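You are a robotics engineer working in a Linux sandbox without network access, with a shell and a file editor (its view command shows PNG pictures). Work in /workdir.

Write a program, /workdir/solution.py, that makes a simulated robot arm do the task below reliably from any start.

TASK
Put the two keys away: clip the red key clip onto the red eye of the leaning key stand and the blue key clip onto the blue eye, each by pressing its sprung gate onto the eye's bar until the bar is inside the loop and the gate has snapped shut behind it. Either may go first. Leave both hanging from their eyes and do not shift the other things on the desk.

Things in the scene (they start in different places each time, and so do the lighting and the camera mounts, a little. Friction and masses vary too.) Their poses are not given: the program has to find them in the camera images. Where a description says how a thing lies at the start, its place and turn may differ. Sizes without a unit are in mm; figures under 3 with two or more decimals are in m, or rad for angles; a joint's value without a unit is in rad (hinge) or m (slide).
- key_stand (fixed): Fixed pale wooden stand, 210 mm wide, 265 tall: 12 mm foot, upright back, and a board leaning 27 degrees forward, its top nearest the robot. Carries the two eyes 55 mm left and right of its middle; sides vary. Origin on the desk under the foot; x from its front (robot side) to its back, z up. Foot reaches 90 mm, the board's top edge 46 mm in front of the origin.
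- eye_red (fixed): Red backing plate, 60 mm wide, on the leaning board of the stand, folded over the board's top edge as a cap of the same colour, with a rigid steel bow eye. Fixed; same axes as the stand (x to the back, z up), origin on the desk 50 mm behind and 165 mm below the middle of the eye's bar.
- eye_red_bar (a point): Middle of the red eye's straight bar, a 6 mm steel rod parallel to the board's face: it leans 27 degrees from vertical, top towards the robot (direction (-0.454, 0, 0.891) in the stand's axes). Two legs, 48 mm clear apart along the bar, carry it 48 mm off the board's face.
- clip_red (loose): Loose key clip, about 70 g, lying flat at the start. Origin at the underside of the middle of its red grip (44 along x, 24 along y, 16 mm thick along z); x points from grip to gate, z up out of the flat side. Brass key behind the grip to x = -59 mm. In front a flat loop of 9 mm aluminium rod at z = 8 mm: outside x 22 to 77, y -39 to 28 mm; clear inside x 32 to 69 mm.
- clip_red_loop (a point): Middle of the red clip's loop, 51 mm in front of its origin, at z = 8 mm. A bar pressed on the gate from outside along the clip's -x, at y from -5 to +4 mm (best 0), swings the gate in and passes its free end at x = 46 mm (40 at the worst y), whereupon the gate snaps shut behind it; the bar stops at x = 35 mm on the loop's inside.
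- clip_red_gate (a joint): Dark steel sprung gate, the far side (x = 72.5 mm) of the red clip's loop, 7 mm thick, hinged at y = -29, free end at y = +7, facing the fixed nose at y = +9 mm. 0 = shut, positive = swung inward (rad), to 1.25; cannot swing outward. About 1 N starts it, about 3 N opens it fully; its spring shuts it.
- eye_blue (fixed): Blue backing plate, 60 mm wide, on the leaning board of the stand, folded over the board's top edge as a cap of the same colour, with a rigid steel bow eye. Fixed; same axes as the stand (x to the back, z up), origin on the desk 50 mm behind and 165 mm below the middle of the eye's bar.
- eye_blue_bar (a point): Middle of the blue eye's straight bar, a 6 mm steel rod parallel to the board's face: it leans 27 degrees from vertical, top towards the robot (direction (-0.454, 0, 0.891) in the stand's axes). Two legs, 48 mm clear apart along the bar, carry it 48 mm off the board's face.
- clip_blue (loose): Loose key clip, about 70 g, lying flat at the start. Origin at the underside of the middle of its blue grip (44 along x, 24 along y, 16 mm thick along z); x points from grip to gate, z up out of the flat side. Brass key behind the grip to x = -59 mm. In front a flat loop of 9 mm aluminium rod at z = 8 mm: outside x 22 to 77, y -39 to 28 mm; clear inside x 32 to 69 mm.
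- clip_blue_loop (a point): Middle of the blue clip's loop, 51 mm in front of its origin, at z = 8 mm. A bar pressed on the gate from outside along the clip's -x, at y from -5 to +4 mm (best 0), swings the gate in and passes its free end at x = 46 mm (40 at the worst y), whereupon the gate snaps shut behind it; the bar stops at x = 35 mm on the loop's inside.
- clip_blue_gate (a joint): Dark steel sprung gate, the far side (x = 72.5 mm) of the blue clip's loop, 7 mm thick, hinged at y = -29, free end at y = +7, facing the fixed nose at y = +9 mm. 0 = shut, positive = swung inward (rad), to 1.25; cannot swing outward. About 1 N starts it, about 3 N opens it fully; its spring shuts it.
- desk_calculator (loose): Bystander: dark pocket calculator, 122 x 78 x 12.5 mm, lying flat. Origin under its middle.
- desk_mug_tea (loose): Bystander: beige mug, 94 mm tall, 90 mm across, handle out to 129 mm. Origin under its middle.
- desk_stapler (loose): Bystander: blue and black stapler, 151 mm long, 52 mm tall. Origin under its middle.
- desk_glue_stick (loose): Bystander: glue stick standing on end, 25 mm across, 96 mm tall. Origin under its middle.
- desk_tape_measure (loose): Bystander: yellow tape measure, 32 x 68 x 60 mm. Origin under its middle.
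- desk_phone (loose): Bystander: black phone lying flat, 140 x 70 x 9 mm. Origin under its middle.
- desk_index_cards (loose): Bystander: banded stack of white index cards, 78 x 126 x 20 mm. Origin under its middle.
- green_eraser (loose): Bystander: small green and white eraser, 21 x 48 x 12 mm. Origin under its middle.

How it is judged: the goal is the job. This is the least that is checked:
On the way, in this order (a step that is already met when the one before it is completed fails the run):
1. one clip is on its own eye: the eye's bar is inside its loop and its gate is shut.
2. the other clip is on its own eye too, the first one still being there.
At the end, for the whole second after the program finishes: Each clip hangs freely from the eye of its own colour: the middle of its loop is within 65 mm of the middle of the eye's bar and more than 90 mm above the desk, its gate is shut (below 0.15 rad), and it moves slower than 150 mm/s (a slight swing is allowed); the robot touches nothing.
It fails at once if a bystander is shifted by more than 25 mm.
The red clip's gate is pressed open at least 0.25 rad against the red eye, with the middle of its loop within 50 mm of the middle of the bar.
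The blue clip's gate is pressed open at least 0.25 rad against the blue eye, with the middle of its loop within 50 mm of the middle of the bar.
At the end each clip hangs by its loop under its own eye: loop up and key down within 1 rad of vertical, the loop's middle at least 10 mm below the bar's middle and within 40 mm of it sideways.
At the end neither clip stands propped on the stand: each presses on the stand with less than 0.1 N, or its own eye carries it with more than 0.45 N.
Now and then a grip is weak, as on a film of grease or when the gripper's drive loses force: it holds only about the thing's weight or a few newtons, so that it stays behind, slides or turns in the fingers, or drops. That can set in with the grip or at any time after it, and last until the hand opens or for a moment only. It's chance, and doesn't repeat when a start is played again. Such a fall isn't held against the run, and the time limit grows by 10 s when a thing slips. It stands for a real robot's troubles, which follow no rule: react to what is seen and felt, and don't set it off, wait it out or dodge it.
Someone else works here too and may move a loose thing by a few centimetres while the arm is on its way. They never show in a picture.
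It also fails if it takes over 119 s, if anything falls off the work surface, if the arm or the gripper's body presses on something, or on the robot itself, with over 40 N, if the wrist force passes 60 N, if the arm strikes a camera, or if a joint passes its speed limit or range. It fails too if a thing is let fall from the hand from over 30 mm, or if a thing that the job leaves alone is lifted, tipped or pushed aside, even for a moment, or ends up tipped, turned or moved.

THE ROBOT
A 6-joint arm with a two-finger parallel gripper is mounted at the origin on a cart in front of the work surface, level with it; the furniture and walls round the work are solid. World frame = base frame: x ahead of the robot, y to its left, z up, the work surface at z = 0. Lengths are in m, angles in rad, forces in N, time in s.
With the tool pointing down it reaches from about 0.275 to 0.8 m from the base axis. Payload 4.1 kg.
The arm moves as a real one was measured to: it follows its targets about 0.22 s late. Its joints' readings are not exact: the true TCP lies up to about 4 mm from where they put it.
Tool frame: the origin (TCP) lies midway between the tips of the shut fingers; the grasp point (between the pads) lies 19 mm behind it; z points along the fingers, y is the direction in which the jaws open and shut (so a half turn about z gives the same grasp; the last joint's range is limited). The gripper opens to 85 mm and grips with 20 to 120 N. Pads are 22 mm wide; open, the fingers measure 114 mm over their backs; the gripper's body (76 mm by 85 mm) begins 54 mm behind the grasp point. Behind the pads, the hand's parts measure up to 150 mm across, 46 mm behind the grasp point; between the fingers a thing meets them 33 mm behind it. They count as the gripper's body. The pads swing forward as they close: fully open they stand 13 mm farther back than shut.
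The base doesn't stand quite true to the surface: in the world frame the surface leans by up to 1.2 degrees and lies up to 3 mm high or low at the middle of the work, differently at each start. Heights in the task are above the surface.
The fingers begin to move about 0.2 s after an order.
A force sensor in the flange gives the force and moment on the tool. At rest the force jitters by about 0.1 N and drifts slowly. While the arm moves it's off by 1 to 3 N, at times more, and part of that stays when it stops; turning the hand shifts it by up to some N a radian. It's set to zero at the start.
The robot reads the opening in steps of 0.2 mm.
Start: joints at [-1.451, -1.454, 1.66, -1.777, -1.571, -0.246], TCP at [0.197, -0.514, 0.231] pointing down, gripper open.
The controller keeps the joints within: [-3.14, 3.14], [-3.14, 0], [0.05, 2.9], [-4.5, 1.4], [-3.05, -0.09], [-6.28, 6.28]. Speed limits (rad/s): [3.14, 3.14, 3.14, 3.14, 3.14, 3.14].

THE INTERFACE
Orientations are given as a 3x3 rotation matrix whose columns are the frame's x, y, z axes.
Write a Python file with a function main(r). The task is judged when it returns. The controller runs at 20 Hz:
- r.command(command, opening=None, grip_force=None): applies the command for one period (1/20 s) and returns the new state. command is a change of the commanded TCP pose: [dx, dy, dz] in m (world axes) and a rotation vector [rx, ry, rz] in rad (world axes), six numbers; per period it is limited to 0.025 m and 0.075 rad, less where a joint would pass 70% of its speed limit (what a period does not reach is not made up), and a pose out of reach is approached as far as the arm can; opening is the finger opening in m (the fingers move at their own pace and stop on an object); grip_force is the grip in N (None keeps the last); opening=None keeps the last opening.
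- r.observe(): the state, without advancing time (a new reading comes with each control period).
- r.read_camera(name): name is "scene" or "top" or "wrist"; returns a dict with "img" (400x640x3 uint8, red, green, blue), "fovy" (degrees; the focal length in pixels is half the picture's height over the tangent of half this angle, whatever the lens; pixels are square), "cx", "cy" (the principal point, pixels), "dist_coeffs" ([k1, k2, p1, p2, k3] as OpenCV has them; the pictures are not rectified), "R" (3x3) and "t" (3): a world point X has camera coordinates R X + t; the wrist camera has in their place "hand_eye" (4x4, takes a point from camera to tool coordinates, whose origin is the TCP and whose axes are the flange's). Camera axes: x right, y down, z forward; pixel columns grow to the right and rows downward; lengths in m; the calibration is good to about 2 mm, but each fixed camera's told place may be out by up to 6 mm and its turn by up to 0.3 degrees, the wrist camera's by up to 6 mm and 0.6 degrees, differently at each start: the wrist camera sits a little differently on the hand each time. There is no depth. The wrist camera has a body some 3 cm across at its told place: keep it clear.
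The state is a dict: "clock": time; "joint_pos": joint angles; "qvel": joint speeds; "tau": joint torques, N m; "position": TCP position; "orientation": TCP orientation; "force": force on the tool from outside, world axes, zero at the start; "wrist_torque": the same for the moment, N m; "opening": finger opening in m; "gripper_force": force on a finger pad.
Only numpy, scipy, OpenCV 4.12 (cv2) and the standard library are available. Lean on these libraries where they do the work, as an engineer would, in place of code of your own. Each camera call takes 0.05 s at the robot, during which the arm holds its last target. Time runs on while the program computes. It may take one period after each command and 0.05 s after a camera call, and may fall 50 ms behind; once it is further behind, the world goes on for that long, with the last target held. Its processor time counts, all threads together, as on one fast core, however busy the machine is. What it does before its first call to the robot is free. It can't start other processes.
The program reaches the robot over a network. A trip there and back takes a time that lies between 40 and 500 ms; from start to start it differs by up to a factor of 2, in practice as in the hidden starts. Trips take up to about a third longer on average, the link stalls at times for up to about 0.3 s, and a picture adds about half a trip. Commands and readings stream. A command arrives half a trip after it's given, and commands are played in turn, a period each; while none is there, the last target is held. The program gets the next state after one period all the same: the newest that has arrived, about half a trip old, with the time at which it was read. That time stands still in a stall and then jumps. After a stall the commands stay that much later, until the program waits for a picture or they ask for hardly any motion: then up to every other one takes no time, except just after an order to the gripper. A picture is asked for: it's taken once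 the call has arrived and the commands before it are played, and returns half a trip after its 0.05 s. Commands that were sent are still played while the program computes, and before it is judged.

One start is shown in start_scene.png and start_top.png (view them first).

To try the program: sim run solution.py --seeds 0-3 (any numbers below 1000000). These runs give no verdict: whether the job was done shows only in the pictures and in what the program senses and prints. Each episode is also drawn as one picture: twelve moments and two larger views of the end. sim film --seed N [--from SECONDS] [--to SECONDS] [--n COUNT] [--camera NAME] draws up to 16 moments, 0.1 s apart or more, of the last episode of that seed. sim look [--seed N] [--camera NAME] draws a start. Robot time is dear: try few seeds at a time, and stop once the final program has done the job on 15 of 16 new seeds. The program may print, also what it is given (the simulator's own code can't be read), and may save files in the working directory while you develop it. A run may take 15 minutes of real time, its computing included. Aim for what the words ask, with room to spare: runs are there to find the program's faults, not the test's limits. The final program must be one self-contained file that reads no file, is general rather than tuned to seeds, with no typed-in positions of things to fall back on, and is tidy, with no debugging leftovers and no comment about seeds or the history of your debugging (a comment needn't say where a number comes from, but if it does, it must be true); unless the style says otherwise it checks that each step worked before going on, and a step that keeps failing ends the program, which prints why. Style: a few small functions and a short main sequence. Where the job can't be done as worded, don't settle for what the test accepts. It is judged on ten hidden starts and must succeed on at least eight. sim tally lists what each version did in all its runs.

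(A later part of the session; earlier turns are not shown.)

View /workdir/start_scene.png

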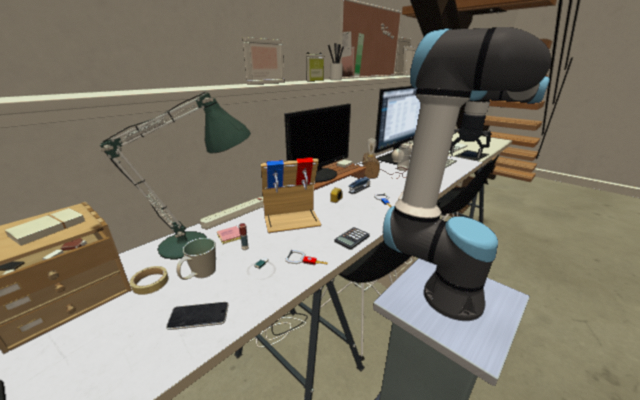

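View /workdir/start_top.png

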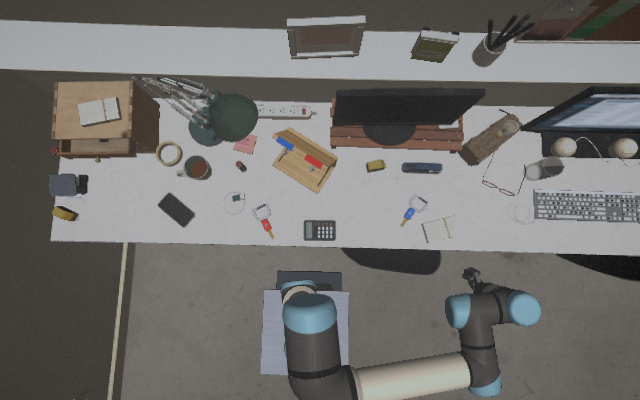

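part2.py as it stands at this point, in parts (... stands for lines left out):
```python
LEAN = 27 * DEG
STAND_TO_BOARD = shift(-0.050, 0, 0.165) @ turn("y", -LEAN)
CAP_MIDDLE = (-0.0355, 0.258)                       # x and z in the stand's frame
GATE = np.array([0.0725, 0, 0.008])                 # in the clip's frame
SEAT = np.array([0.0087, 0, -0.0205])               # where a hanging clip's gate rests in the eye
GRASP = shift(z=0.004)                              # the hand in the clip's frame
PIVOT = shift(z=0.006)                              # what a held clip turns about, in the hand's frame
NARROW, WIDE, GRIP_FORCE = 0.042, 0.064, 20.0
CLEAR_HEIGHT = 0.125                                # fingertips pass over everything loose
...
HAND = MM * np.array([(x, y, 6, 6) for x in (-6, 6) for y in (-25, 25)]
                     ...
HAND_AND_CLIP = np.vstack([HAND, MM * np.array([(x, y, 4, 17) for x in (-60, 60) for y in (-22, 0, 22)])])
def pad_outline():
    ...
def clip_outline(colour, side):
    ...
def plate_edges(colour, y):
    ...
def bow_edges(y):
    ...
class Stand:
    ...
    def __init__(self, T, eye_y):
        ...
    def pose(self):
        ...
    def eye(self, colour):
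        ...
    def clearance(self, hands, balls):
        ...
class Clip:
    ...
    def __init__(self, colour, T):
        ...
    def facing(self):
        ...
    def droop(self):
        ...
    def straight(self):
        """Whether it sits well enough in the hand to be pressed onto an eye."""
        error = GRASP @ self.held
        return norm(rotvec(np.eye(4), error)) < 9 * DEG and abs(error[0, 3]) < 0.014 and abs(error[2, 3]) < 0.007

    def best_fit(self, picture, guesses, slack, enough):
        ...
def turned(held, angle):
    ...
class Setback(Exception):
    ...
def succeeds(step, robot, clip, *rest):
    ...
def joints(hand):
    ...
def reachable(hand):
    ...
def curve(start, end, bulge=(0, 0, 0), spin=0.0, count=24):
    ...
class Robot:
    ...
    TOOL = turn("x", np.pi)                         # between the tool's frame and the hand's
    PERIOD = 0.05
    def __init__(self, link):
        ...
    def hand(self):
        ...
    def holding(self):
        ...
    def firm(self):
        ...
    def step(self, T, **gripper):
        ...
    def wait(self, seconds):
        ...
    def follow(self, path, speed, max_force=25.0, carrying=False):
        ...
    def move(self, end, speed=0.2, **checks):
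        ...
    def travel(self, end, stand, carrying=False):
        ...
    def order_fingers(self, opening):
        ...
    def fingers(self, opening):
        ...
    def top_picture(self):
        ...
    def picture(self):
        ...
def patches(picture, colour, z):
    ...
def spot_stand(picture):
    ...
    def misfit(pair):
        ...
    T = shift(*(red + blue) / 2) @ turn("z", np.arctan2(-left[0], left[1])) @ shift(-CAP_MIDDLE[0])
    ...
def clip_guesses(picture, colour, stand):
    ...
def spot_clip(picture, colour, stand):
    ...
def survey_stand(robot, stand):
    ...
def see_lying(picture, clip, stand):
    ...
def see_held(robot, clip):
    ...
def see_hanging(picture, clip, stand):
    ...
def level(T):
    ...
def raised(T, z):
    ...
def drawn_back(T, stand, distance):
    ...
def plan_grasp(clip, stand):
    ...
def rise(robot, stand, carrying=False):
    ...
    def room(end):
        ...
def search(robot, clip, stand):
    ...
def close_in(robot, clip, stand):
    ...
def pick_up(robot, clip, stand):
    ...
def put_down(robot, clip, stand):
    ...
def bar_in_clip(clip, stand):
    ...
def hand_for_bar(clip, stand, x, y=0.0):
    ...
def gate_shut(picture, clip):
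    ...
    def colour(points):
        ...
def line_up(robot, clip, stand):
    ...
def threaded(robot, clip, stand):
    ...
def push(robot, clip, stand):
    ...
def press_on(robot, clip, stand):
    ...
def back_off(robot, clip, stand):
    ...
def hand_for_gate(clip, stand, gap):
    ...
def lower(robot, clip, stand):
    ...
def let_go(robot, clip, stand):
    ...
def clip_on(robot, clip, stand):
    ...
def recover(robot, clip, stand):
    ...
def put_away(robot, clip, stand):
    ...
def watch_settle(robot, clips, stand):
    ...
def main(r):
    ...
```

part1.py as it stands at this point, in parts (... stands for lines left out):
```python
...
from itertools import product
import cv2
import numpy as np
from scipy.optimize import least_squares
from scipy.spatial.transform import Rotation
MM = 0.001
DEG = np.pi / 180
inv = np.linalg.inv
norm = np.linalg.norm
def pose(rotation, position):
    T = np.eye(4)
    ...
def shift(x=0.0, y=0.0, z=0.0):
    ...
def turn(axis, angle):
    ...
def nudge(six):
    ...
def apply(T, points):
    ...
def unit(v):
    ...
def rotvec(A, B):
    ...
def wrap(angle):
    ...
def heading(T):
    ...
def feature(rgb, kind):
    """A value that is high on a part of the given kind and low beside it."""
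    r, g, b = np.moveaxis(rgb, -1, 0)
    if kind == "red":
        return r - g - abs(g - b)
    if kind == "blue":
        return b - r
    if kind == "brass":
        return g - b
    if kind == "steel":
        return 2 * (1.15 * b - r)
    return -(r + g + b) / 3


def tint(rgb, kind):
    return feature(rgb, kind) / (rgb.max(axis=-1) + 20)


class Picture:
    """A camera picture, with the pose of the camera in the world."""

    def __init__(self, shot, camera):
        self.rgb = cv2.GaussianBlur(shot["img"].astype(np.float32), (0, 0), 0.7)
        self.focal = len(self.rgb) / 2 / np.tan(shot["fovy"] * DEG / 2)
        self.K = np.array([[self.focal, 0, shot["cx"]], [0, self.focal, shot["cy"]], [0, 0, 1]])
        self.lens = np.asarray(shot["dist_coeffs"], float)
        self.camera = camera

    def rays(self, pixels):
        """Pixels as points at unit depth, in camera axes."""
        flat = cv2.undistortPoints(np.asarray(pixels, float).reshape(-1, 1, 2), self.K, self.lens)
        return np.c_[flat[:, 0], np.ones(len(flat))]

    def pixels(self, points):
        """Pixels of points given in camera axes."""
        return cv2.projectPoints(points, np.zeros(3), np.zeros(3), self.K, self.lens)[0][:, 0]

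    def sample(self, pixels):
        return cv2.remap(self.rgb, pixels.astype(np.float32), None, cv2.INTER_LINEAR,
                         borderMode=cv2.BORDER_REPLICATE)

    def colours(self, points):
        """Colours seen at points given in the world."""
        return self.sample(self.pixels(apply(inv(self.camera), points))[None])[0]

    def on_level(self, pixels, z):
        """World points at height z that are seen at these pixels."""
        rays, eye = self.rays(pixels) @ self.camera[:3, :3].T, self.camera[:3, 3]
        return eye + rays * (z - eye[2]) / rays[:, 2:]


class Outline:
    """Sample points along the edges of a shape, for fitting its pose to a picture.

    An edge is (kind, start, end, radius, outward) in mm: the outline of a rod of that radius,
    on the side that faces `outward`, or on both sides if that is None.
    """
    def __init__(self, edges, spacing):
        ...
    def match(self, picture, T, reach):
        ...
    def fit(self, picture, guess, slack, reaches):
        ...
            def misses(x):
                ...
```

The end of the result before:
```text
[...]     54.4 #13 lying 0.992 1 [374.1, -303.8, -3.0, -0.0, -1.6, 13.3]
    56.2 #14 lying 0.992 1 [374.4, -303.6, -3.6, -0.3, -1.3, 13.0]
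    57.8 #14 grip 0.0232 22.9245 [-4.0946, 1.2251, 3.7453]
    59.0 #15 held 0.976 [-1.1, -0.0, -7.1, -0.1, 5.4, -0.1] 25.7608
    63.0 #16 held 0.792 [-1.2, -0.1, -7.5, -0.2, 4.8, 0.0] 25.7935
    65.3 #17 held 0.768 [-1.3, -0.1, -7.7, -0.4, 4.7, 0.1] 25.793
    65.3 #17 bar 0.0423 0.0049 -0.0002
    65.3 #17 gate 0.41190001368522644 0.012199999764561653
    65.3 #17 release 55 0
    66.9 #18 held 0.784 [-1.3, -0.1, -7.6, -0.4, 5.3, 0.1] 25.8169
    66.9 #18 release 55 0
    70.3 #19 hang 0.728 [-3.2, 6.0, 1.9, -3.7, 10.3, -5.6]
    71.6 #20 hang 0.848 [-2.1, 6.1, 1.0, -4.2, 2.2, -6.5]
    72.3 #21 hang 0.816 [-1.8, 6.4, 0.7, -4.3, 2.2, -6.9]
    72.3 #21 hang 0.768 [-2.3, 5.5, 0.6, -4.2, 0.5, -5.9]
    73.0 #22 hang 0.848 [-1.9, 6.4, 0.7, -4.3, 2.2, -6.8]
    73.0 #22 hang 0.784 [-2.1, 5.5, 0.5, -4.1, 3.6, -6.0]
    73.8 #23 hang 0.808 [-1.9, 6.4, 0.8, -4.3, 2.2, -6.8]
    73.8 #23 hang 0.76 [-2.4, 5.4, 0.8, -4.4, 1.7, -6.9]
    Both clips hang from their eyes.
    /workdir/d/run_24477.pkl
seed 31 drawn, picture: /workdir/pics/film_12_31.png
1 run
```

```bash
cd /workdir; sed -i 's/abs(error\[2, 3\]) < 0.007/abs(error[2, 3]) < 0.005/' part2.py; cat part1.py part2.py | grep -v '^ *log(' > solution.py; wc solution.py; awk 'length>120' solution.py; sed -n '165,$p' solution.py
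```

```text
  885  5249 39945 solution.py
             [(0, -0.01), (12, 0), (-12, 0), (25, 0), (-25, 0), (40, 0), (-40, 0), (55, 0), (70, 0), (85, 0), (85, 0.03)]]
        before, peak, after = (edge[np.arange(len(best)), best + k] for k in (-1, 0, 1))
        offset = steps[best] + 0.25 * np.clip((after - before) / (2 * peak - before - after + 1e-9), -2, 2)
        rays = picture.rays(pixels + offset[:, None] * normals)
        planes = unit(np.cross(rays, self.along @ view[:3, :3].T))
        height, width = picture.rgb.shape[:2]
        in_view = np.all((pixels > 3) & (pixels < (width - 4, height - 4)), axis=1) & (seen[:, 2] > 0.02)
        return points, planes, in_view & (peak > 0.04), in_view

    def fit(self, picture, guess, slack, reaches):
        """Refine a pose; `slack` is its expected error (three shifts, three turns, its own axes).

        Returns the pose and the share of the outline that lies on edges in the picture.
        """
        view, slack, x = inv(picture.camera) @ guess, np.array(slack), np.zeros(6)
        for reach in reaches:
            points, planes, found, in_view = self.match(picture, guess @ nudge(x * slack), reach)
            if reach > 6:                           # from afar, only edges of a known kind are told apart
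                found &= self.kinds != "any"
            if found.sum() < 10:
                return guess, 0.0
            points, planes = points[found], planes[found]

            def misses(x):
                seen = apply(view @ nudge(x * slack), points)
                return picture.focal * np.sum(seen * planes, axis=1) / seen[:, 2]

            scale = reach / 4
            x = least_squares(lambda x: np.r_[np.arcsinh(misses(x) / scale) * 0.6, x], x,
                              method="lm", xtol=1e-3, ftol=1e-3, max_nfev=40).x
        return guess @ nudge(x * slack), np.sum(abs(misses(x)) < 1.0) / max(in_view.sum(), len(in_view) / 2)


# ---------------------------------------------------------------- shapes

LEAN = 27 * DEG
STAND_TO_BOARD = shift(-0.050, 0, 0.165) @ turn("y", -LEAN)
CAP_MIDDLE = (-0.0355, 0.258)                       # x and z in the stand's frame
GATE = np.array([0.0725, 0, 0.008])                 # in the clip's frame
SEAT = np.array([0.0087, 0, -0.0205])               # where a hanging clip's gate rests in the eye
GRASP = shift(z=0.004)                              # the hand in the clip's frame
PIVOT = shift(z=0.006)                              # what a held clip turns about, in the hand's frame
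NARROW, WIDE, GRIP_FORCE = 0.042, 0.064, 20.0
CLEAR_HEIGHT = 0.125                                # fingertips pass over everything loose

# Balls (x, y, z, radius) in the hand's frame: fingers, knuckles, body and wrist, camera.
HAND = MM * np.array([(x, y, 6, 6) for x in (-6, 6) for y in (-25, 25)]
                     + [(0, y, 35, 18) for y in (-32, 32)] + [(0, y, 70, 24) for y in (-46, 46)]
                     + [(0, 0, z, 45) for z in (100, 140, 180, 220)]
                     + [(0, 0, 273, 60), (45, 0, 141, 22), (71, 0, 141, 22)])
HAND_AND_CLIP = np.vstack([HAND, MM * np.array([(x, y, 4, 17) for x in (-60, 60) for y in (-22, 0, 22)])])


def pad_outline():
    """The fully open pads, in the hand's frame."""
    edges = []
    for s in (-1, 1):
        inner, outer, tip = s * 42.8, s * 50.5, 13.3
        edges += [("dark", (8, inner, tip), (-10.5, inner, tip), 0, (0, 0, -1)),
                  ("dark", (-11.3, inner, tip + 3), (-11.3, inner, tip + 27), 0, (0, -s, 0)),
                  ("any", (8.8, inner + s, tip), (8.8, outer - s, tip), 0, (0, 0, -1)),
                  ("any", (8.8, outer, tip + 2), (8.8, outer, tip + 11), 0, (0, s, 0))]
    return Outline(edges, 1.2)


def clip_outline(colour, side):
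    """A clip; side is 1 if it lies right way up and -1 if it has landed on its back."""
    loop = [(70.2, 19.6), (62, 23.3), (36.3, 21.3), (27.6, 12), (27.6, -22.7), (38.5, -32.5), (63, -33.9)]
    loop = [(x, side * y, 8) for x, y in loop]
    edges = [("any", a, b, 4.5, None) for a, b in zip(loop, loop[1:])]
    edges += 2 * [("dark", (72.5, side * 2, 8), (72.5, side * -24, 8), 3.5, None),
                  (colour, (-18.6, -7, 11.8), (-18.6, 7, 11.8), 2.5, (-1, 0, 0))]
    for s in (-1, 1):
        edges += [(colour, (-16, s * 9.1, 11.8), (16, s * 9.1, 11.8), 2.5, (0, s, 0)),
                  ("brass", (-33, s * 3.7, 8.8), (-52 if s == side else -41, s * 3.7, 8.8), 0, (0, s, 0))]
    for angle in np.arange(10) * np.pi / 5:         # the round badge on the grip
        out = np.array([np.cos(angle), np.sin(angle), 0])
        rim, along = 5.6 * out + (0, 0, 15.1), np.cross(out, (0, 0, 1))
        edges.append((colour, rim - along, rim + along, 0, -out))
    return Outline(edges, 4)


def plate_edges(colour, y):
    """A coloured plate and its cap, in the board's frame."""
    edges = [(colour, (45.5, y - 27, -51), (45.5, y + 27, -51), 0, (0, 0, -1)),
             (colour, (64.2, y - 27, 76), (64.2, y + 27, 76), 0, (1, 0, 1))]
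    for s in (-1, 1):
        rim = y + s * 30.1
        edges += [(colour, (45.5, rim, -45), (45.5, rim, 72), 0, (0, s, 0)),
                  (colour, (47, rim, 76), (63, rim, 76), 0, (0, s, 0))]
    return edges


def bow_edges(y):
    """A steel bow (bar, upper bend, upper leg, lower leg), in the board's frame."""
    rods = [((0, -15), (0, 20)), ((0, 21), (6, 27)), ((7, 27), (25, 27)), ((12, -27), (30, -27))]
    return [("steel", (a[0], y, a[1]), (b[0], y, b[1]), 3, None) for a, b in rods]


class Stand:
    """The stand's pose, and which eye is on which side."""

    def __init__(self, T, eye_y):
        self.board, self.eye_y = T @ STAND_TO_BOARD, eye_y
        self.loaded = set()                         # the eyes that carry their clip

    @property
    def pose(self):
        return self.board @ inv(STAND_TO_BOARD)

    def eye(self, colour):
        return self.board @ shift(y=self.eye_y[colour])

    def clearance(self, hands, balls):
        """The least gap between the stand and the balls, over the given hand poses."""
        boxes = [(self.pose, (-90, -102, 0), (45, 102, 12)), (self.pose, (18, -105, 0), (45, 105, 150)),
                 (self.board, (45, -105, -65), (66, 105, 77))]
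        boxes += [(self.eye(c), (-3, -3, -30), (45, 3, 30)) for c in self.eye_y]
        boxes += [(self.pose @ shift(y=self.eye_y[c]), (-55, -42, 12), (-28, 42, 160)) for c in self.loaded]
        centres = np.array([apply(T, balls[:, :3]) for T in hands])
        gaps = []
        for frame, low, high in boxes:
            local = apply(inv(frame), centres)
            gaps.append(norm(local - np.clip(local, MM * np.array(low), MM * np.array(high)), axis=2))
        return np.min(np.array(gaps) - balls[:, 3])


class Clip:
    """What is known of one clip."""

    def __init__(self, colour, T):
        self.colour, self.pose, self.side = colour, T, 1
        self.outlines = {side: clip_outline(colour, side) for side in (1, -1)}
        self.measured = False                       # whether the pose comes from the wrist camera
        self.held = None                            # its pose in the hand's frame, while gripped
        self.spot = None                            # the free place where it was first gripped

    @property
    def facing(self):
        """1 if it is held with its loop on the camera's side, else -1."""
        return np.sign(self.held[1, 1])

    @property
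    def droop(self):
        """How far its loop has turned away from the wrist."""
        return np.arctan2(-self.held[2, 0], self.facing * self.held[0, 0])

    @property
    def straight(self):
        """Whether it sits well enough in the hand to be pressed onto an eye."""
        error = GRASP @ self.held
        return norm(rotvec(np.eye(4), error)) < 9 * DEG and abs(error[0, 3]) < 0.014 and abs(error[2, 3]) < 0.005

    def best_fit(self, picture, guesses, slack, enough):
        """Try (side, pose) guesses until one fits well; returns (score, side, pose) of the best."""
        best = (0.0, self.side, self.pose)
        for (side, guess), reaches in product(guesses, [(6, 3, 2), (22, 14, 8, 5, 3, 2)]):
            T, score = self.outlines[side].fit(picture, guess, slack, reaches)
            if score > best[0]:
                best = (score, side, T)
            if score > enough:
                break
        return best


def turned(held, angle):
    """A pose in the hand after turning between the pads."""
    return PIVOT @ turn("y", angle) @ inv(PIVOT) @ held


# ---------------------------------------------------------------- the robot

class Setback(Exception):
    """A step did not work; the message says why."""


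def succeeds(step, robot, clip, *rest):
    """Run a step; if it meets a setback, say so and return False."""
    try:
        step(robot, clip, *rest)
    except Setback as setback:
        print(f"{clip.colour} clip, {step.__name__}: {setback}")
        return False
    return True


def joints(hand):
    """The first five joint angles of the arm (elbow up) for a hand pose; nan if out of reach."""
    upper, fore, axis = 0.425, 0.3922, -hand[:3, 2]
    wrist = hand[:3, 3] - 0.2729 * axis
    with np.errstate(invalid="ignore"):
        base = np.arctan2(wrist[1], wrist[0]) - np.arcsin(0.1333 / norm(wrist[:2]))
        out, across = np.array([np.cos(base), np.sin(base), 0]), np.array([-np.sin(base), np.cos(base), 0])
        link = unit(np.cross(axis, across))
        u, v = (wrist - 0.0997 * link) @ out, wrist[2] - 0.0997 * link[2] - 0.1625
        elbow = np.arccos((u * u + v * v - upper ** 2 - fore ** 2) / (2 * upper * fore))
    shoulder = -np.arctan2(v, u) - np.arctan2(fore * np.sin(elbow), upper + fore * np.cos(elbow))
    pitch = -np.pi / 2 - np.arctan2(link[2], link @ out) - shoulder - elbow
    return np.array([base, shoulder, elbow, pitch, -np.arccos(axis @ across)])


def reachable(hand):
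    """Whether the arm can take this pose, away from its joint limits and from itself."""
    q = joints(hand)
    return 0.4 < q[2] < 2.8 and -4.3 < q[3] < 1.2 and -2.8 < q[4] < -0.35


def curve(start, end, bulge=(0, 0, 0), spin=0.0, count=24):
    """Poses from start to end; `bulge` displaces the middle of the way and `spin` adds to its turn."""
    u = np.linspace(0, 1, count)[:, None]
    a, b = Rotation.from_matrix([start[:3, :3], end[:3, :3]]).as_euler("ZYX")
    rotations = Rotation.from_euler("ZYX", a + u * (wrap(b - a) + (spin, 0, 0))).as_matrix()
    positions = start[:3, 3] + u * (end[:3, 3] - start[:3, 3]) + 4 * u * (1 - u) * np.array(bulge)
    return [pose(R, p) for R, p in zip(rotations, positions)]


class Robot:
    """Moves, grips and takes pictures, all in terms of the hand's frame."""

    TOOL = turn("x", np.pi)                         # between the tool's frame and the hand's
    PERIOD = 0.05

    def __init__(self, link):
        self.link, self.state = link, link.observe()
        self.target = self.home = self.hand
        self.camera_error = np.eye(4)

    @property
    def hand(self):
        return pose(self.state["orientation"], self.state["position"]) @ self.TOOL

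    @property
    def holding(self):
        return 0.004 < self.state["opening"] < 0.034

    @property
    def firm(self):
        return self.state["gripper_force"] > GRIP_FORCE / 2

    def step(self, T, **gripper):
        self.state = self.link.command(np.r_[T[:3, 3] - self.target[:3, 3], rotvec(self.target, T)], **gripper)
        self.target = T

    def wait(self, seconds):
        for _ in range(round(seconds / self.PERIOD)):
            self.step(self.target)

    def follow(self, path, speed, max_force=25.0, carrying=False):
        """Run smoothly along a list of poses; backs off if the hand meets something."""
        turns = np.array([rotvec(a, b) for a, b in zip(path, path[1:])])
        moves = np.diff([T[:3, 3] for T in path], axis=0)
        swings = abs(np.diff([joints(T) for T in path], axis=0)).max(axis=1)
        if np.isnan(swings).any():
            raise Setback("the way leads out of the arm's reach")
        times = np.max([norm(moves, axis=1) / speed, norm(turns, axis=1) / 1.2, swings / 1.4], axis=0) + 1e-6
        count, ramp = int(times.sum() / self.PERIOD) + 1, np.hanning(10 if speed > 0.1 else 6)[1:-1]
        progress = np.cumsum(np.convolve(np.ones(count) / count, ramp / ramp.sum())) * times.sum()
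        forces, trail = [self.state["force"]], [self.target]
        for place in np.interp(progress, np.r_[0, np.cumsum(times)], np.arange(len(path))):
            i = min(int(place), len(path) - 2)
            u = place - i
            self.step(pose(cv2.Rodrigues(u * turns[i])[0] @ path[i][:3, :3], path[i][:3, 3] + u * moves[i]))
            forces.append(self.state["force"])
            trail.append(self.target)
            if norm(forces[-1] - forces[-30:][0]) > max_force:
                for T in trail[:-24:-2]:
                    self.step(T)
                raise Setback("the hand met something")
            if carrying and not self.holding:
                raise Setback("the clip slipped out of the fingers")

    def move(self, end, speed=0.2, **checks):
        self.follow(curve(self.target, end, count=8), speed, **checks)

    def travel(self, end, stand, carrying=False):
        """Go to a pose by the straightest curve that keeps clear of the stand."""
        balls = HAND_AND_CLIP if carrying else HAND
        q = self.state["joint_pos"]
        winding = q[0] - q[5] + wrap(heading(end) - heading(self.target))
        spin = -2 * np.pi * np.sign(winding) if abs(winding) > 3.8 else 0.0     # spares the last joint
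        margin = min(0.02, stand.clearance([self.target, end], balls) - 0.002)
        away, up = -stand.pose[:3, 0], np.array([0, 0, 1])
        for back, lift in sorted(product(np.arange(0, 0.2, 0.025), (0, 0.06, 0.15)), key=sum):
            path = curve(self.target, end, back * away + lift * up, spin)
            if stand.clearance(path, balls) >= margin and all(map(reachable, path[2:-2])):
                return self.follow(path, 0.25 if carrying else 0.35, carrying=carrying)
        raise Setback("found no clear way round the stand")

    def order_fingers(self, opening):
        self.step(self.target, opening=opening, grip_force=GRIP_FORCE)

    def fingers(self, opening):
        """Move the fingers and wait until they have arrived, or have stopped on something."""
        self.order_fingers(opening)
        for _ in range(40):
            self.wait(self.PERIOD)
            if abs(self.state["opening"] - opening) < 0.004 or (opening == 0 and self.firm):
                break
        self.wait(0.15)

    def top_picture(self):
        shot = self.link.read_camera("top")
        return Picture(shot, inv(pose(shot["R"], shot["t"])))

    def picture(self):
        """A wrist picture, taken with the arm at rest."""
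        self.wait(0.4)
        for _ in range(4):
            shot = self.link.read_camera("wrist")
            self.state = self.link.observe()
            if abs(self.state["qvel"]).max() < 0.025:
< truncated lines 313-390 >
... 3 * [0.01] + 3 * [0.015]
        board, _ = Outline(plates, 6).fit(picture, stand.board, slack, (48, 30, 16, 8))
        board, score = Outline(plates + bows, 5).fit(picture, board, slack, (5, 3, 2))
        if score > 0.6:
            stand.board = board
            return
    raise Setback("could not measure the stand")


def see_lying(picture, clip, stand):
    """Whether the picture shows the clip lying on the desk; if so, its pose is updated."""
    places = clip_guesses(picture, clip.colour, stand)[:2]
    guesses = [(side, T @ turn("z", yaw)) for T in places for yaw in (0, np.pi) for side in (clip.side, -clip.side)]
    score, side, T = clip.best_fit(picture, guesses, 3 * [0.01] + [0.05, 0.05, 0.1], 0.85)
    if score < 0.6 or (inv(stand.pose) @ T)[2, 3] < -0.01:
        return False
    clip.side, clip.pose, clip.measured = side, T, True
    return True


def see_held(robot, clip):
    """Update the clip's pose in the hand from a wrist picture, and return the picture."""
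    picture = robot.picture()
    if not robot.holding:
        raise Setback("the clip slipped out of the fingers")
    slips = [turned(inv(GRASP) @ shift(slide), angle * DEG) for angle, slide in
             [(0, -0.01), (12, 0), (-12, 0), (25, 0), (-25, 0), (40, 0), (-40, 0), (55, 0), (70, 0), (85, 0), (85, 0.03)]]
    guesses = [(clip.side, robot.hand @ held) for held in [clip.held] + slips]
    score, _, T = clip.best_fit(picture, guesses, [0.008, 0.001, 0.004, 0.02, 0.15, 0.02], 0.75)
    if score < 0.5:
        clip.held = slips[-2]                       # the worst case: dangling
        raise Setback("cannot make out the clip in the hand")
    clip.pose, clip.held = T, inv(robot.hand) @ T
    return picture


def see_hanging(picture, clip, stand):
    """Whether the picture shows the clip hanging from its eye; if so, its pose is updated."""
    seat = pose(stand.pose[:3, :3], apply(stand.eye(clip.colour), SEAT))
    guesses = [(clip.side, seat @ turn("z", twist * DEG) @ turn("y", (swing - 90) * DEG)
                @ shift(*-GATE) @ shift(y=0.006 * clip.side)) for swing in (0, 15, -15) for twist in (0, -18, 18)]
    score, _, T = clip.best_fit(picture, guesses, [0.003, 0.008, 0.008, 0.2, 0.15, 0.15], 0.65)
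    if score < 0.45 or norm(apply(T, GATE) - seat[:3, 3]) > 0.035 or T[2, 0] < 0.7:
        return False
    clip.pose = T
    stand.loaded.add(clip.colour)
    return True


# ---------------------------------------------------------------- picking up

def level(T):
    """The pose with its heading only."""
    return shift(*T[:3, 3]) @ turn("z", heading(T))


def raised(T, z):
    return shift(z=max(0, z - T[2, 3])) @ T


def drawn_back(T, stand, distance):
    return shift(*-distance * stand.pose[:3, 0]) @ T


def plan_grasp(clip, stand):
    """Hand poses high above, just above and at the grip; leaning or turned if the stand is near."""
    slope = np.arcsin(clip.pose[2, 0])
    middle = level(clip.pose @ shift(z=0.008)) @ turn("y", -slope if abs(slope) > 4 * DEG else 0)
    ways = [(0, 0), (-6, 0), (-20, 0), (-35, 0), (0, 180), (20, 180), (-20, 180), (-35, 180), (20, 0), (35, 180)]
    for (lean, yaw), extra, back in product(ways, (0, 0.003), (0, 0.03, 0.06)):
        lift = extra + 0.011 * np.sin(abs(lean) * DEG)
        hand = middle @ shift(z=lift - 0.008) @ GRASP @ turn("z", yaw * DEG) @ turn("y", lean * DEG)
        near = hand @ shift(z=0.022)
        high = raised(drawn_back(hand @ shift(z=0.09), stand, back), CLEAR_HEIGHT)
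        if (stand.clearance([hand], HAND) > 0.002 and reachable(hand) and reachable(high)
                and stand.clearance(curve(high, near, count=8), HAND) > 0.008):
            return high, near, hand
    raise Setback("the clip lies where the hand cannot get at it")


def rise(robot, stand, carrying=False):
    """Lift the hand above the loose things, slanting away from the stand if need be."""
    def room(end):
        path = curve(robot.target, end, count=8)[2:]
        return min(0.008, stand.clearance(path, HAND_AND_CLIP if carrying else HAND))

    if robot.target[2, 3] < CLEAR_HEIGHT - 0.001:
        ends = [raised(drawn_back(robot.target, stand, back), CLEAR_HEIGHT + 0.01) for back in (0, 0.03, 0.06, 0.09)]
        robot.move(max(ends, key=room), carrying=carrying)


def search(robot, clip, stand):
    """Find a lost clip: from where the hand is, from higher up, at the stand, by the top camera."""
    clip.held = None
    robot.fingers(NARROW)
    if see_lying(robot.picture(), clip, stand):
        return
    for view in (raised(level(robot.target), 0.2), stand.pose @ shift(-0.16, 0, 0.18) @ turn("y", -38 * DEG)):
        if stand.clearance([view], HAND) > 0.015 and reachable(view):
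            rise(robot, stand)
            robot.travel(view, stand)
            picture = robot.picture()
            if see_lying(picture, clip, stand) or see_hanging(picture, clip, stand):
                return
    robot.travel(robot.home, stand)
    robot.wait(0.3)
    clip.pose, clip.measured = spot_clip(robot.top_picture(), clip.colour, stand), False


def close_in(robot, clip, stand):
    """Bring the fingers just above the grip, looking at each stop since the clip may be moved.

    Returns the hand pose for the grasp.
    """
    for _ in range(5):
        high, near, hand = plan_grasp(clip, stand)
        if clip.measured and hand[:3, 1] @ clip.pose[:3, 1] < 0:        # turned round, the hand hides the loop
            rise(robot, stand)
            robot.travel(high, stand)
            robot.move(near, 0.1)
            return hand
        offset = (robot.target - near)[:3, 3]
        if norm(offset[:2]) < 0.015 + 0.6 * offset[2] and norm(rotvec(near, robot.target)) < 25 * DEG:
            robot.move(near, 0.15)
        else:
            rise(robot, stand)
            robot.travel(high, stand)
        if not see_lying(robot.picture(), clip, stand):
            raise Setback("the clip is not where it was")
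        _, near, hand = plan_grasp(clip, stand)
        if norm((robot.target - near)[:3, 3]) < 0.008 and norm(rotvec(near, robot.target)) < 6 * DEG:
            return hand
    raise Setback("the clip does not stay in one place")


def pick_up(robot, clip, stand):
    """Grip the clip, lift it a little and check how it sits in the fingers."""
    robot.order_fingers(NARROW)
    hand = close_in(robot, clip, stand)
    if clip.spot is None:
        clip.spot = level(clip.pose)
    robot.move(hand, 0.04, max_force=10)
    robot.wait(0.15)
    robot.fingers(0)
    if not (robot.holding and robot.firm):
        raise Setback("the fingers have no firm hold of the grip")
    clip.held = inv(hand) @ clip.pose
    robot.move(hand @ shift(z=0.02), 0.08, carrying=True)
    if clip.facing > 0:
        see_held(robot, clip)
    if not (clip.straight and robot.firm):
        raise Setback("the clip sits askew or loosely in the fingers")


def put_down(robot, clip, stand):
    """Lay the clip flat where it came from; one that dangles is pivoted on its low end."""
    away = unit((clip.spot - stand.pose)[:3, 3] * (1, 1, 0))
    spot = max((shift(*gap * away) @ clip.spot for gap in (0, 0.02, 0.04)),
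               key=lambda T: min(0.012, stand.clearance([T @ GRASP, T @ shift(z=0.1)], HAND)))
    askew = clip.droop - np.clip(clip.droop, *sorted(clip.facing * DEG * np.array([-15, 30])))
    low_end = shift(0.075 if askew > 0 else -0.059, 0, 0.004)
    attitude = (spot @ turn("y", askew) @ inv(clip.held))[:3, :3]
    path = []
    for angle in np.linspace(askew, 0, 6):
        T = spot @ shift(z=0.004) @ low_end @ turn("y", angle) @ inv(low_end) @ inv(clip.held) @ PIVOT
        path.append(raised(pose(attitude, T[:3, 3]) @ inv(PIVOT), spot[2, 3] + 0.005 + 0.011 * norm(attitude[2, :2])))
    if norm((path[0] - robot.target)[:2, 3]) > 0.02 or askew:
        rise(robot, stand, carrying=True)
        robot.travel(raised(path[0], max(CLEAR_HEIGHT, path[0][2, 3] + 0.07)), stand, carrying=True)
        robot.move(shift(z=0.015) @ path[0], 0.15, carrying=True)
    robot.follow(curve(robot.target, path[0], count=4) + path[1:], 0.04, max_force=10)
    robot.wait(0.2)
    clip.pose, clip.held = spot, None
    robot.fingers(NARROW)
    robot.move(robot.target @ shift(z=0.025), 0.1)


# ---------------------------------------------------------------- clipping on

def bar_in_clip(clip, stand):
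    """Where the bar's line crosses the plane of the loop: x and y on the clip, and z along the bar."""
    eye = inv(clip.pose) @ stand.eye(clip.colour)
    along = (GATE[2] - eye[2, 3]) / eye[2, 2]
    x, y, _ = apply(eye, (0, 0, along))
    return x, y * clip.side, along


def hand_for_bar(clip, stand, x, y=0.0):
    """The hand pose that sets the clip square to the bar, with the bar at (x, y) on the clip."""
    return stand.eye(clip.colour) @ shift(-x, -y * clip.side, -GATE[2]) @ inv(clip.held)


def gate_shut(picture, clip):
    """Whether the gate's shut place shows dark steel, rather than the wood or desk behind it."""
    def colour(points):
        return np.median(picture.colours(apply(clip.pose, MM * np.array(points) * (1, clip.side, 1))), axis=0)

    gate = colour([(72.5, y, 9) for y in range(-18, -5, 2)])
    rod = colour([(27.6, y, 10) for y in range(-20, 10, 4)])
    return gate.max() < 0.7 * rod.max() and -0.11 < tint(gate, "blue") - tint(rod, "blue") < 0.22


def line_up(robot, clip, stand):
    """Carry the clip to just in front of its bar, and check that it still sits straight."""
    rise(robot, stand, carrying=True)
    robot.travel(shift(z=0.025) @ hand_for_bar(clip, stand, 0.11), stand, carrying=True)
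    robot.move(hand_for_bar(clip, stand, 0.089), 0.1, carrying=True)
    see_held(robot, clip)
    if not (clip.straight and robot.firm):
        raise Setback("the clip has turned or come loose in the fingers")


def threaded(robot, clip, stand):
    """Whether a picture shows the bar inside the loop and the gate shut."""
    picture = see_held(robot, clip)
    x, y, along = bar_in_clip(clip, stand)
    return 0.03 < x < 0.069 and -0.03 < y < 0.02 and abs(along) < 0.035 and gate_shut(picture, clip)


def push(robot, clip, stand):
    """Push straight in until the bar is past the nose, then a little aside, off the gate's tip."""
    start = min(bar_in_clip(clip, stand)[0], 0.086)
    stops = [(start, 0), (min(start, 0.056), 0), (0.042, 0.005)]
    robot.follow([robot.target] + [hand_for_bar(clip, stand, *stop) for stop in stops], 0.035,
                 max_force=14, carrying=True)


def press_on(robot, clip, stand):
    """Press the gate onto the bar, and further if the clip gave way, until it has snapped shut."""
    for _ in range(3):
        succeeds(push, robot, clip, stand)
        if threaded(robot, clip, stand):
            return
        if not clip.straight:
            break
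    raise Setback("the gate did not snap shut behind the bar")


def back_off(robot, clip, stand):
    """Draw the clip gently clear of the eye; this meets a setback if it is on the eye after all."""
    depth = (inv(stand.board) @ robot.target)[0, 3]
    robot.move(shift(*stand.board[:3, 0] * (-0.1 - depth)) @ robot.target, 0.018, max_force=7, carrying=True)


def hand_for_gate(clip, stand, gap):
    """The hand pose that holds the gate `gap` off its seat, key as far down as the arm allows.

    A drooping clip is taken as straight: the eye's lower leg will turn it back.
    """
    place = pose(stand.pose[:3, :3], apply(stand.eye(clip.colour), SEAT + gap * np.array([0.6, 0, 0.8])))
    held = turned(clip.held, -clip.droop) if clip.droop > 5 * DEG else clip.held
    gate = apply(held, GATE + (0, -0.005 * clip.side, 0))
    for tilt, yaw in product(range(55, 26, -4), (0, 12, -12)):
        hand = place @ turn("z", yaw * DEG) @ turn("y", -tilt * DEG) @ shift(*-gate)
        if reachable(hand) and reachable(hand @ shift(z=0.02)):
            return hand
    raise Setback("cannot lower the clip within the arm's reach")


def lower(robot, clip, stand):
    """Swing the key down and bring the gate to its seat, so that letting go hardly drops it."""
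    robot.move(hand_for_gate(clip, stand, 0.012), 0.07, max_force=14, carrying=True)
    see_held(robot, clip)
    robot.move(hand_for_gate(clip, stand, 0.004), 0.03, max_force=14, carrying=True)
    robot.wait(0.2)


def let_go(robot, clip, stand):
    """Open the hand, draw it back and check that the clip hangs."""
    clip.held = None
    robot.fingers(WIDE)
    clear = robot.target @ shift(z=0.02)
    view = stand.pose @ shift(-0.14, stand.eye_y[clip.colour], 0.15) @ turn("y", -42 * DEG)
    robot.follow([robot.target] + curve(clear, view, count=8), 0.12)
    if not any(see_hanging(robot.picture(), clip, stand) for _ in range(3)):
        raise Setback("the clip does not hang from its eye")


def clip_on(robot, clip, stand):
    """Take the clip from just above the desk to hanging free on its eye."""
    line_up(robot, clip, stand)
    if not succeeds(press_on, robot, clip, stand) and succeeds(back_off, robot, clip, stand):
        raise Setback("drew back from the eye")
    if robot.holding:
        succeeds(lower, robot, clip, stand)
    let_go(robot, clip, stand)


# ---------------------------------------------------------------- the job

def recover(robot, clip, stand):
    """Get back to an empty hand and a clip whose place is known."""
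    if clip.held is not None and robot.holding:
        if clip.facing > 0:
            succeeds(see_held, robot, clip)
        if succeeds(put_down, robot, clip, stand):
            return
    search(robot, clip, stand)


def put_away(robot, clip, stand):
    """Hang one clip on its eye, starting afresh after a setback."""
    for _ in range(6):
        if not (succeeds(pick_up, robot, clip, stand) and succeeds(clip_on, robot, clip, stand)):
            recover(robot, clip, stand)
        if clip.colour in stand.loaded:
            return
    raise Setback(f"the {clip.colour} clip could not be hung in six tries")


def watch_settle(robot, clips, stand):
    """Watch until both clips are seen hanging, and hardly move from one picture to the next."""
    robot.travel(stand.pose @ shift(-0.14, 0, 0.15) @ turn("y", -42 * DEG), stand)
    for _ in range(8):
        before, picture = [clip.pose for clip in clips], robot.picture()
        if all(see_hanging(picture, clip, stand) and norm((clip.pose - T)[:3, 3]) < 0.003
               for clip, T in zip(clips, before)):
            return
    raise Setback("the clips are not both seen hanging still")


def main(r):
    robot = Robot(r)
    try:
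        overview = robot.top_picture()
        stand = spot_stand(overview)
        clips = [Clip(colour, spot_clip(overview, colour, stand)) for colour in ("red", "blue")]
        survey_stand(robot, stand)
        for clip in clips:
            put_away(robot, clip, stand)
        watch_settle(robot, clips, stand)
        print("Both clips hang from their eyes.")
    except Setback as setback:
        print("Gave up:", setback)
```

```bash
cd /workdir; python3 - <<'E'
exec(open('ed.py').read())
cut("    if clip.held is not None and robot.holding:","def put_away",'''    for _ in range(3):
        if clip.held is None or not robot.holding:
            return search(robot, clip, stand)
        if clip.facing > 0:
            succeeds(see_held, robot, clip)
        if succeeds(put_down, robot, clip, stand):
            return
        clip.spot = shift(z=0.006) @ clip.spot      # it may have met the desk early
    raise Setback(f"the {clip.colour} clip cannot be put down")


''')
cut("    slips = [","    guesses = [(clip.side, robot.hand",'''    dangling = turned(inv(GRASP), 85 * DEG)
    slips = [turned(inv(GRASP), angle * DEG) for angle in (12, -12, 25, -25, 40, -40, 55, 70)]
    slips += [inv(GRASP) @ shift(-0.01), dangling, dangling @ shift(0.03)]
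''')
rep("slips[-2]                       # the worst case: dangling","dangling                        # assume the worst")
rep('''turn("y", -42 * DEG), stand)
    for _ in range(8):''','''turn("y", -42 * DEG), stand)
    robot.wait(1.5)
    for _ in range(8):''')
done()
s=open('part1.py').read()
s=s.replace('''is high on a part of the given kind and low beside it."""''','''is high on a red, blue, brass, steel or dark part, and low beside it."""''')
s=s.replace('''    on the side that faces `outward`, or on both sides if that is None.
''','''    on the side that faces `outward`, or on both sides if that is None. The kind is one that
    `feature` knows, or "any" for any change of colour.
''')
open('part1.py','w').write(s)
E
cat part1.py part2.py | grep -v '^ *log(' > solution.py; cat part1.py part2.py dbgtail.py > dev.py; time sim run solution.py --seeds 100-107
```

```text
seed 100: ran (46.81 s, 0.15 s of it while the program computed)
  peaks (forces smoothed over 0.04 s; joint_speed as a share of its limit): {'wrist_N': 4.16, 'joint_speed': 0.53}
  printed:
    Both clips hang from their eyes.
seed 101: ran (48.12 s, 0.37 s of it while the program computed)
  peaks (forces smoothed over 0.04 s; joint_speed as a share of its limit): {'wrist_N': 2.86, 'joint_speed': 0.44}
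  printed:
    Both clips hang from their eyes.
seed 102: ran (44.22 s, 0.05 s of it while the program computed)
  peaks (forces smoothed over 0.04 s; joint_speed as a share of its limit): {'wrist_N': 3.17, 'joint_speed': 0.45}; upsets: ['clip_red was moved 26 mm at 4.8 s']
  printed:
    Both clips hang from their eyes.
seed 103: ran (44.99 s, 0.42 s of it while the program computed)
  peaks (forces smoothed over 0.04 s; joint_speed as a share of its limit): {'wrist_N': 5.04, 'joint_speed': 0.44}; upsets: ['clip_red was moved 18 mm at 1.8 s']
  printed:
    Both clips hang from their eyes.
seed 104: ran (44.74 s, 0.1 s of it while the program computed)
  peaks (forces smoothed over 0.04 s; joint_speed as a share of its limit): {'wrist_N': 4.99, 'joint_speed': 0.45}
  printed:
    Both clips hang from their eyes.
seed 105: ran (45.09 s, 0.15 s of it while the program computed)
  peaks (forces smoothed over 0.04 s; joint_speed as a share of its limit): {'wrist_N': 4.01, 'joint_speed': 0.44}; upsets: ['clip_red was moved 29 mm at 5.4 s']
  printed:
    Both clips hang from their eyes.
seed 106: ran (47.15 s)
  peaks (forces smoothed over 0.04 s; joint_speed as a share of its limit): {'wrist_N': 4.1, 'joint_speed': 0.46}
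  printed:
    Both clips hang from their eyes.
seed 107: ran (47.23 s, 0.09 s of it while the program computed)
  peaks (forces smoothed over 0.04 s; joint_speed as a share of its limit): {'wrist_N': 6.07, 'joint_speed': 0.47}
  printed:
    Both clips hang from their eyes.
seed 100 drawn, picture: /workdir/pics/film_20_100.png
seed 101 drawn, picture: /workdir/pics/film_20_101.png
seed 102 drawn, picture: /workdir/pics/film_20_102.png
seed 103 drawn, picture: /workdir/pics/film_20_103.png
seed 104 drawn, picture: /workdir/pics/film_20_104.png
seed 105 drawn, picture: /workdir/pics/film_20_105.png
seed 106 drawn, picture: /workdir/pics/film_20_106.png
seed 107 drawn, picture: /workdir/pics/film_20_107.png
8 run

real	5m27.981s
user	0m0.057s
sys	0m0.004s
```

```bash
cd /workdir; sim run solution.py --seeds 108-115; python3 -c "
import cv2,glob,numpy as np
I=[]
for s in range(100,116):
    i=cv2.imread(sorted(glob.glob(f'pics/film_*_{s}.png'))[-1])[675:,:600];i=cv2.resize(i,(480,360));cv2.putText(i,str(s),(5,350),0,.8,(0,255,255),2);I.append(i)
cv2.imwrite('m.png',np.vstack([np.hstack(I[i:i+4]) for i in range(0,16,4)]))"
```

View /workdir/m.png

```text
seed 108: ran (44.87 s, 0.21 s of it while the program computed)
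  peaks (forces smoothed over 0.04 s; joint_speed as a share of its limit): {'wrist_N': 5.23, 'joint_speed': 0.44}; upsets: ['clip_red was moved 27 mm at 4.3 s']
  printed:
    Both clips hang from their eyes.
seed 109: ran (47.1 s, 0.81 s of it while the program computed)
  peaks (forces smoothed over 0.04 s; joint_speed as a share of its limit): {'wrist_N': 3.88, 'joint_speed': 0.44}
  printed:
    Both clips hang from their eyes.
seed 110: ran (47.22 s, 0.15 s of it while the program computed)
  peaks (forces smoothed over 0.04 s; joint_speed as a share of its limit): {'wrist_N': 3.22, 'joint_speed': 0.44}
  printed:
    Both clips hang from their eyes.
seed 111: ran (43.92 s, 0.12 s of it while the program computed)
  peaks (forces smoothed over 0.04 s; joint_speed as a share of its limit): {'wrist_N': 3.18, 'joint_speed': 0.43}
  printed:
    Both clips hang from their eyes.
seed 112: ran (44.08 s, 0.14 s of it while the program computed)
  peaks (forces smoothed over 0.04 s; joint_speed as a share of its limit): {'wrist_N': 3.75, 'joint_speed': 0.44}
  printed:
    Both clips hang from their eyes.
seed 113: ran (44.21 s, 0.42 s of it while the program computed)
  peaks (forces smoothed over 0.04 s; joint_speed as a share of its limit): {'wrist_N': 4.84, 'joint_speed': 0.43}
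  printed:
    Both clips hang from their eyes.
seed 114: ran (44.24 s, 0.05 s of it while the program computed)
  peaks (forces smoothed over 0.04 s; joint_speed as a share of its limit): {'wrist_N': 4.0, 'joint_speed': 0.44}
  printed:
    Both clips hang from their eyes.
seed 115: ran (43.71 s, 0.56 s of it while the program computed)
  peaks (forces smoothed over 0.04 s; joint_speed as a share of its limit): {'wrist_N': 4.14, 'joint_speed': 0.62}
  printed:
    Both clips hang from their eyes.
seed 108 drawn, picture: /workdir/pics/film_28_108.png
seed 109 drawn, picture: /workdir/pics/film_28_109.png
seed 110 drawn, picture: /workdir/pics/film_28_110.png
seed 111 drawn, picture: /workdir/pics/film_28_111.png
seed 112 drawn, picture: /workdir/pics/film_28_112.png
seed 113 drawn, picture: /workdir/pics/film_28_113.png
seed 114 drawn, picture: /workdir/pics/film_28_114.png
seed 115 drawn, picture: /workdir/pics/film_28_115.png
8 run
```

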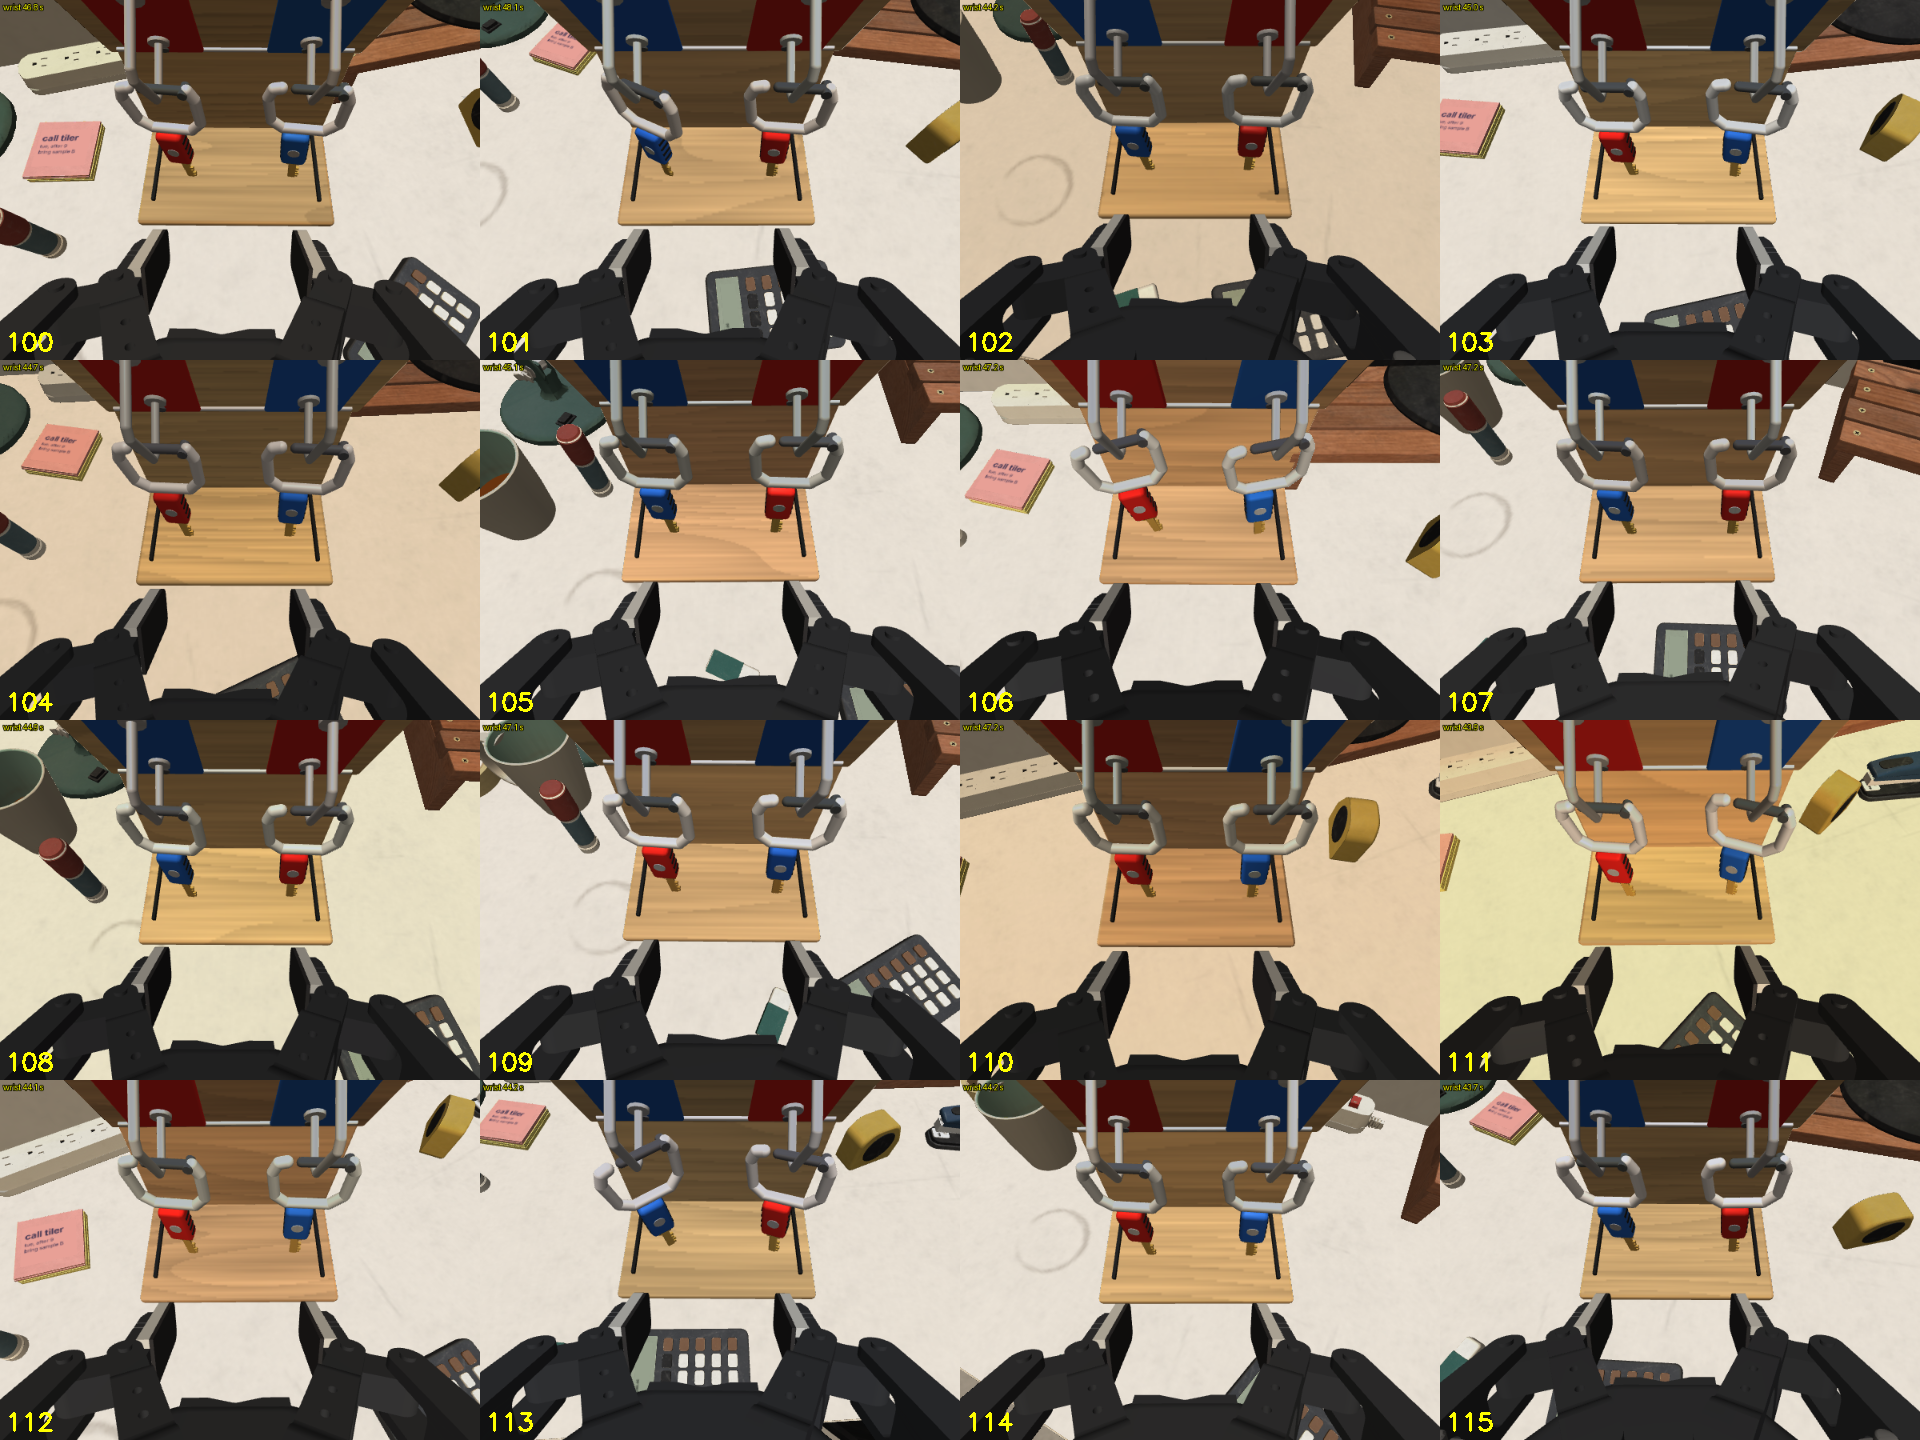

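```bash
cd /workdir; grep -nE "log\(|pickle|open\(|seed|^import|^from" solution.py; sim tally
```

```text
10:from itertools import product
12:import cv2
13:import numpy as np
14:from scipy.optimize import least_squares
15:from scipy.spatial.transform import Rotation
version 1, p0.py: 1 runs, on seeds 0; peak wrist force 0 N, highest fall 0 mm, largest shift of a thing to be left alone 0 mm
version 2, p1.py: 1 runs, on seeds 0; peak wrist force 60 N, highest fall 0 mm, largest shift of a thing to be left alone 0 mm
version 3, p1.py: 1 runs, on seeds 0; peak wrist force 8 N, highest fall 0 mm, largest shift of a thing to be left alone 0 mm
version 4, p2.py: 1 runs, on seeds 0; peak wrist force 1 N, highest fall 0 mm, largest shift of a thing to be left alone 0 mm
version 5, dev.py: 1 runs, on seeds 0; peak wrist force 4 N, highest fall 2 mm, largest shift of a thing to be left alone 0 mm
version 6, dev.py: 4 runs, on seeds 14,29,36,41; peak wrist force 5 N, highest fall 2 mm, largest shift of a thing to be left alone 0 mm
version 7, i1.py: 1 runs, on seeds 31; peak wrist force 9 N, highest fall 4 mm, largest shift of a thing to be left alone 0 mm
version 8, i2.py: 1 runs, on seeds 17; peak wrist force 7 N, highest fall 2 mm, largest shift of a thing to be left alone 0 mm
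version 9, i1.py: 1 runs, on seeds 31; peak wrist force 15 N, highest fall 4 mm, largest shift of a thing to be left alone 0 mm
version 10, solution.py as it stands: 16 runs, on seeds 100-115; peak wrist force 6 N, highest fall 2 mm, largest shift of a thing to be left alone 0 mm
```

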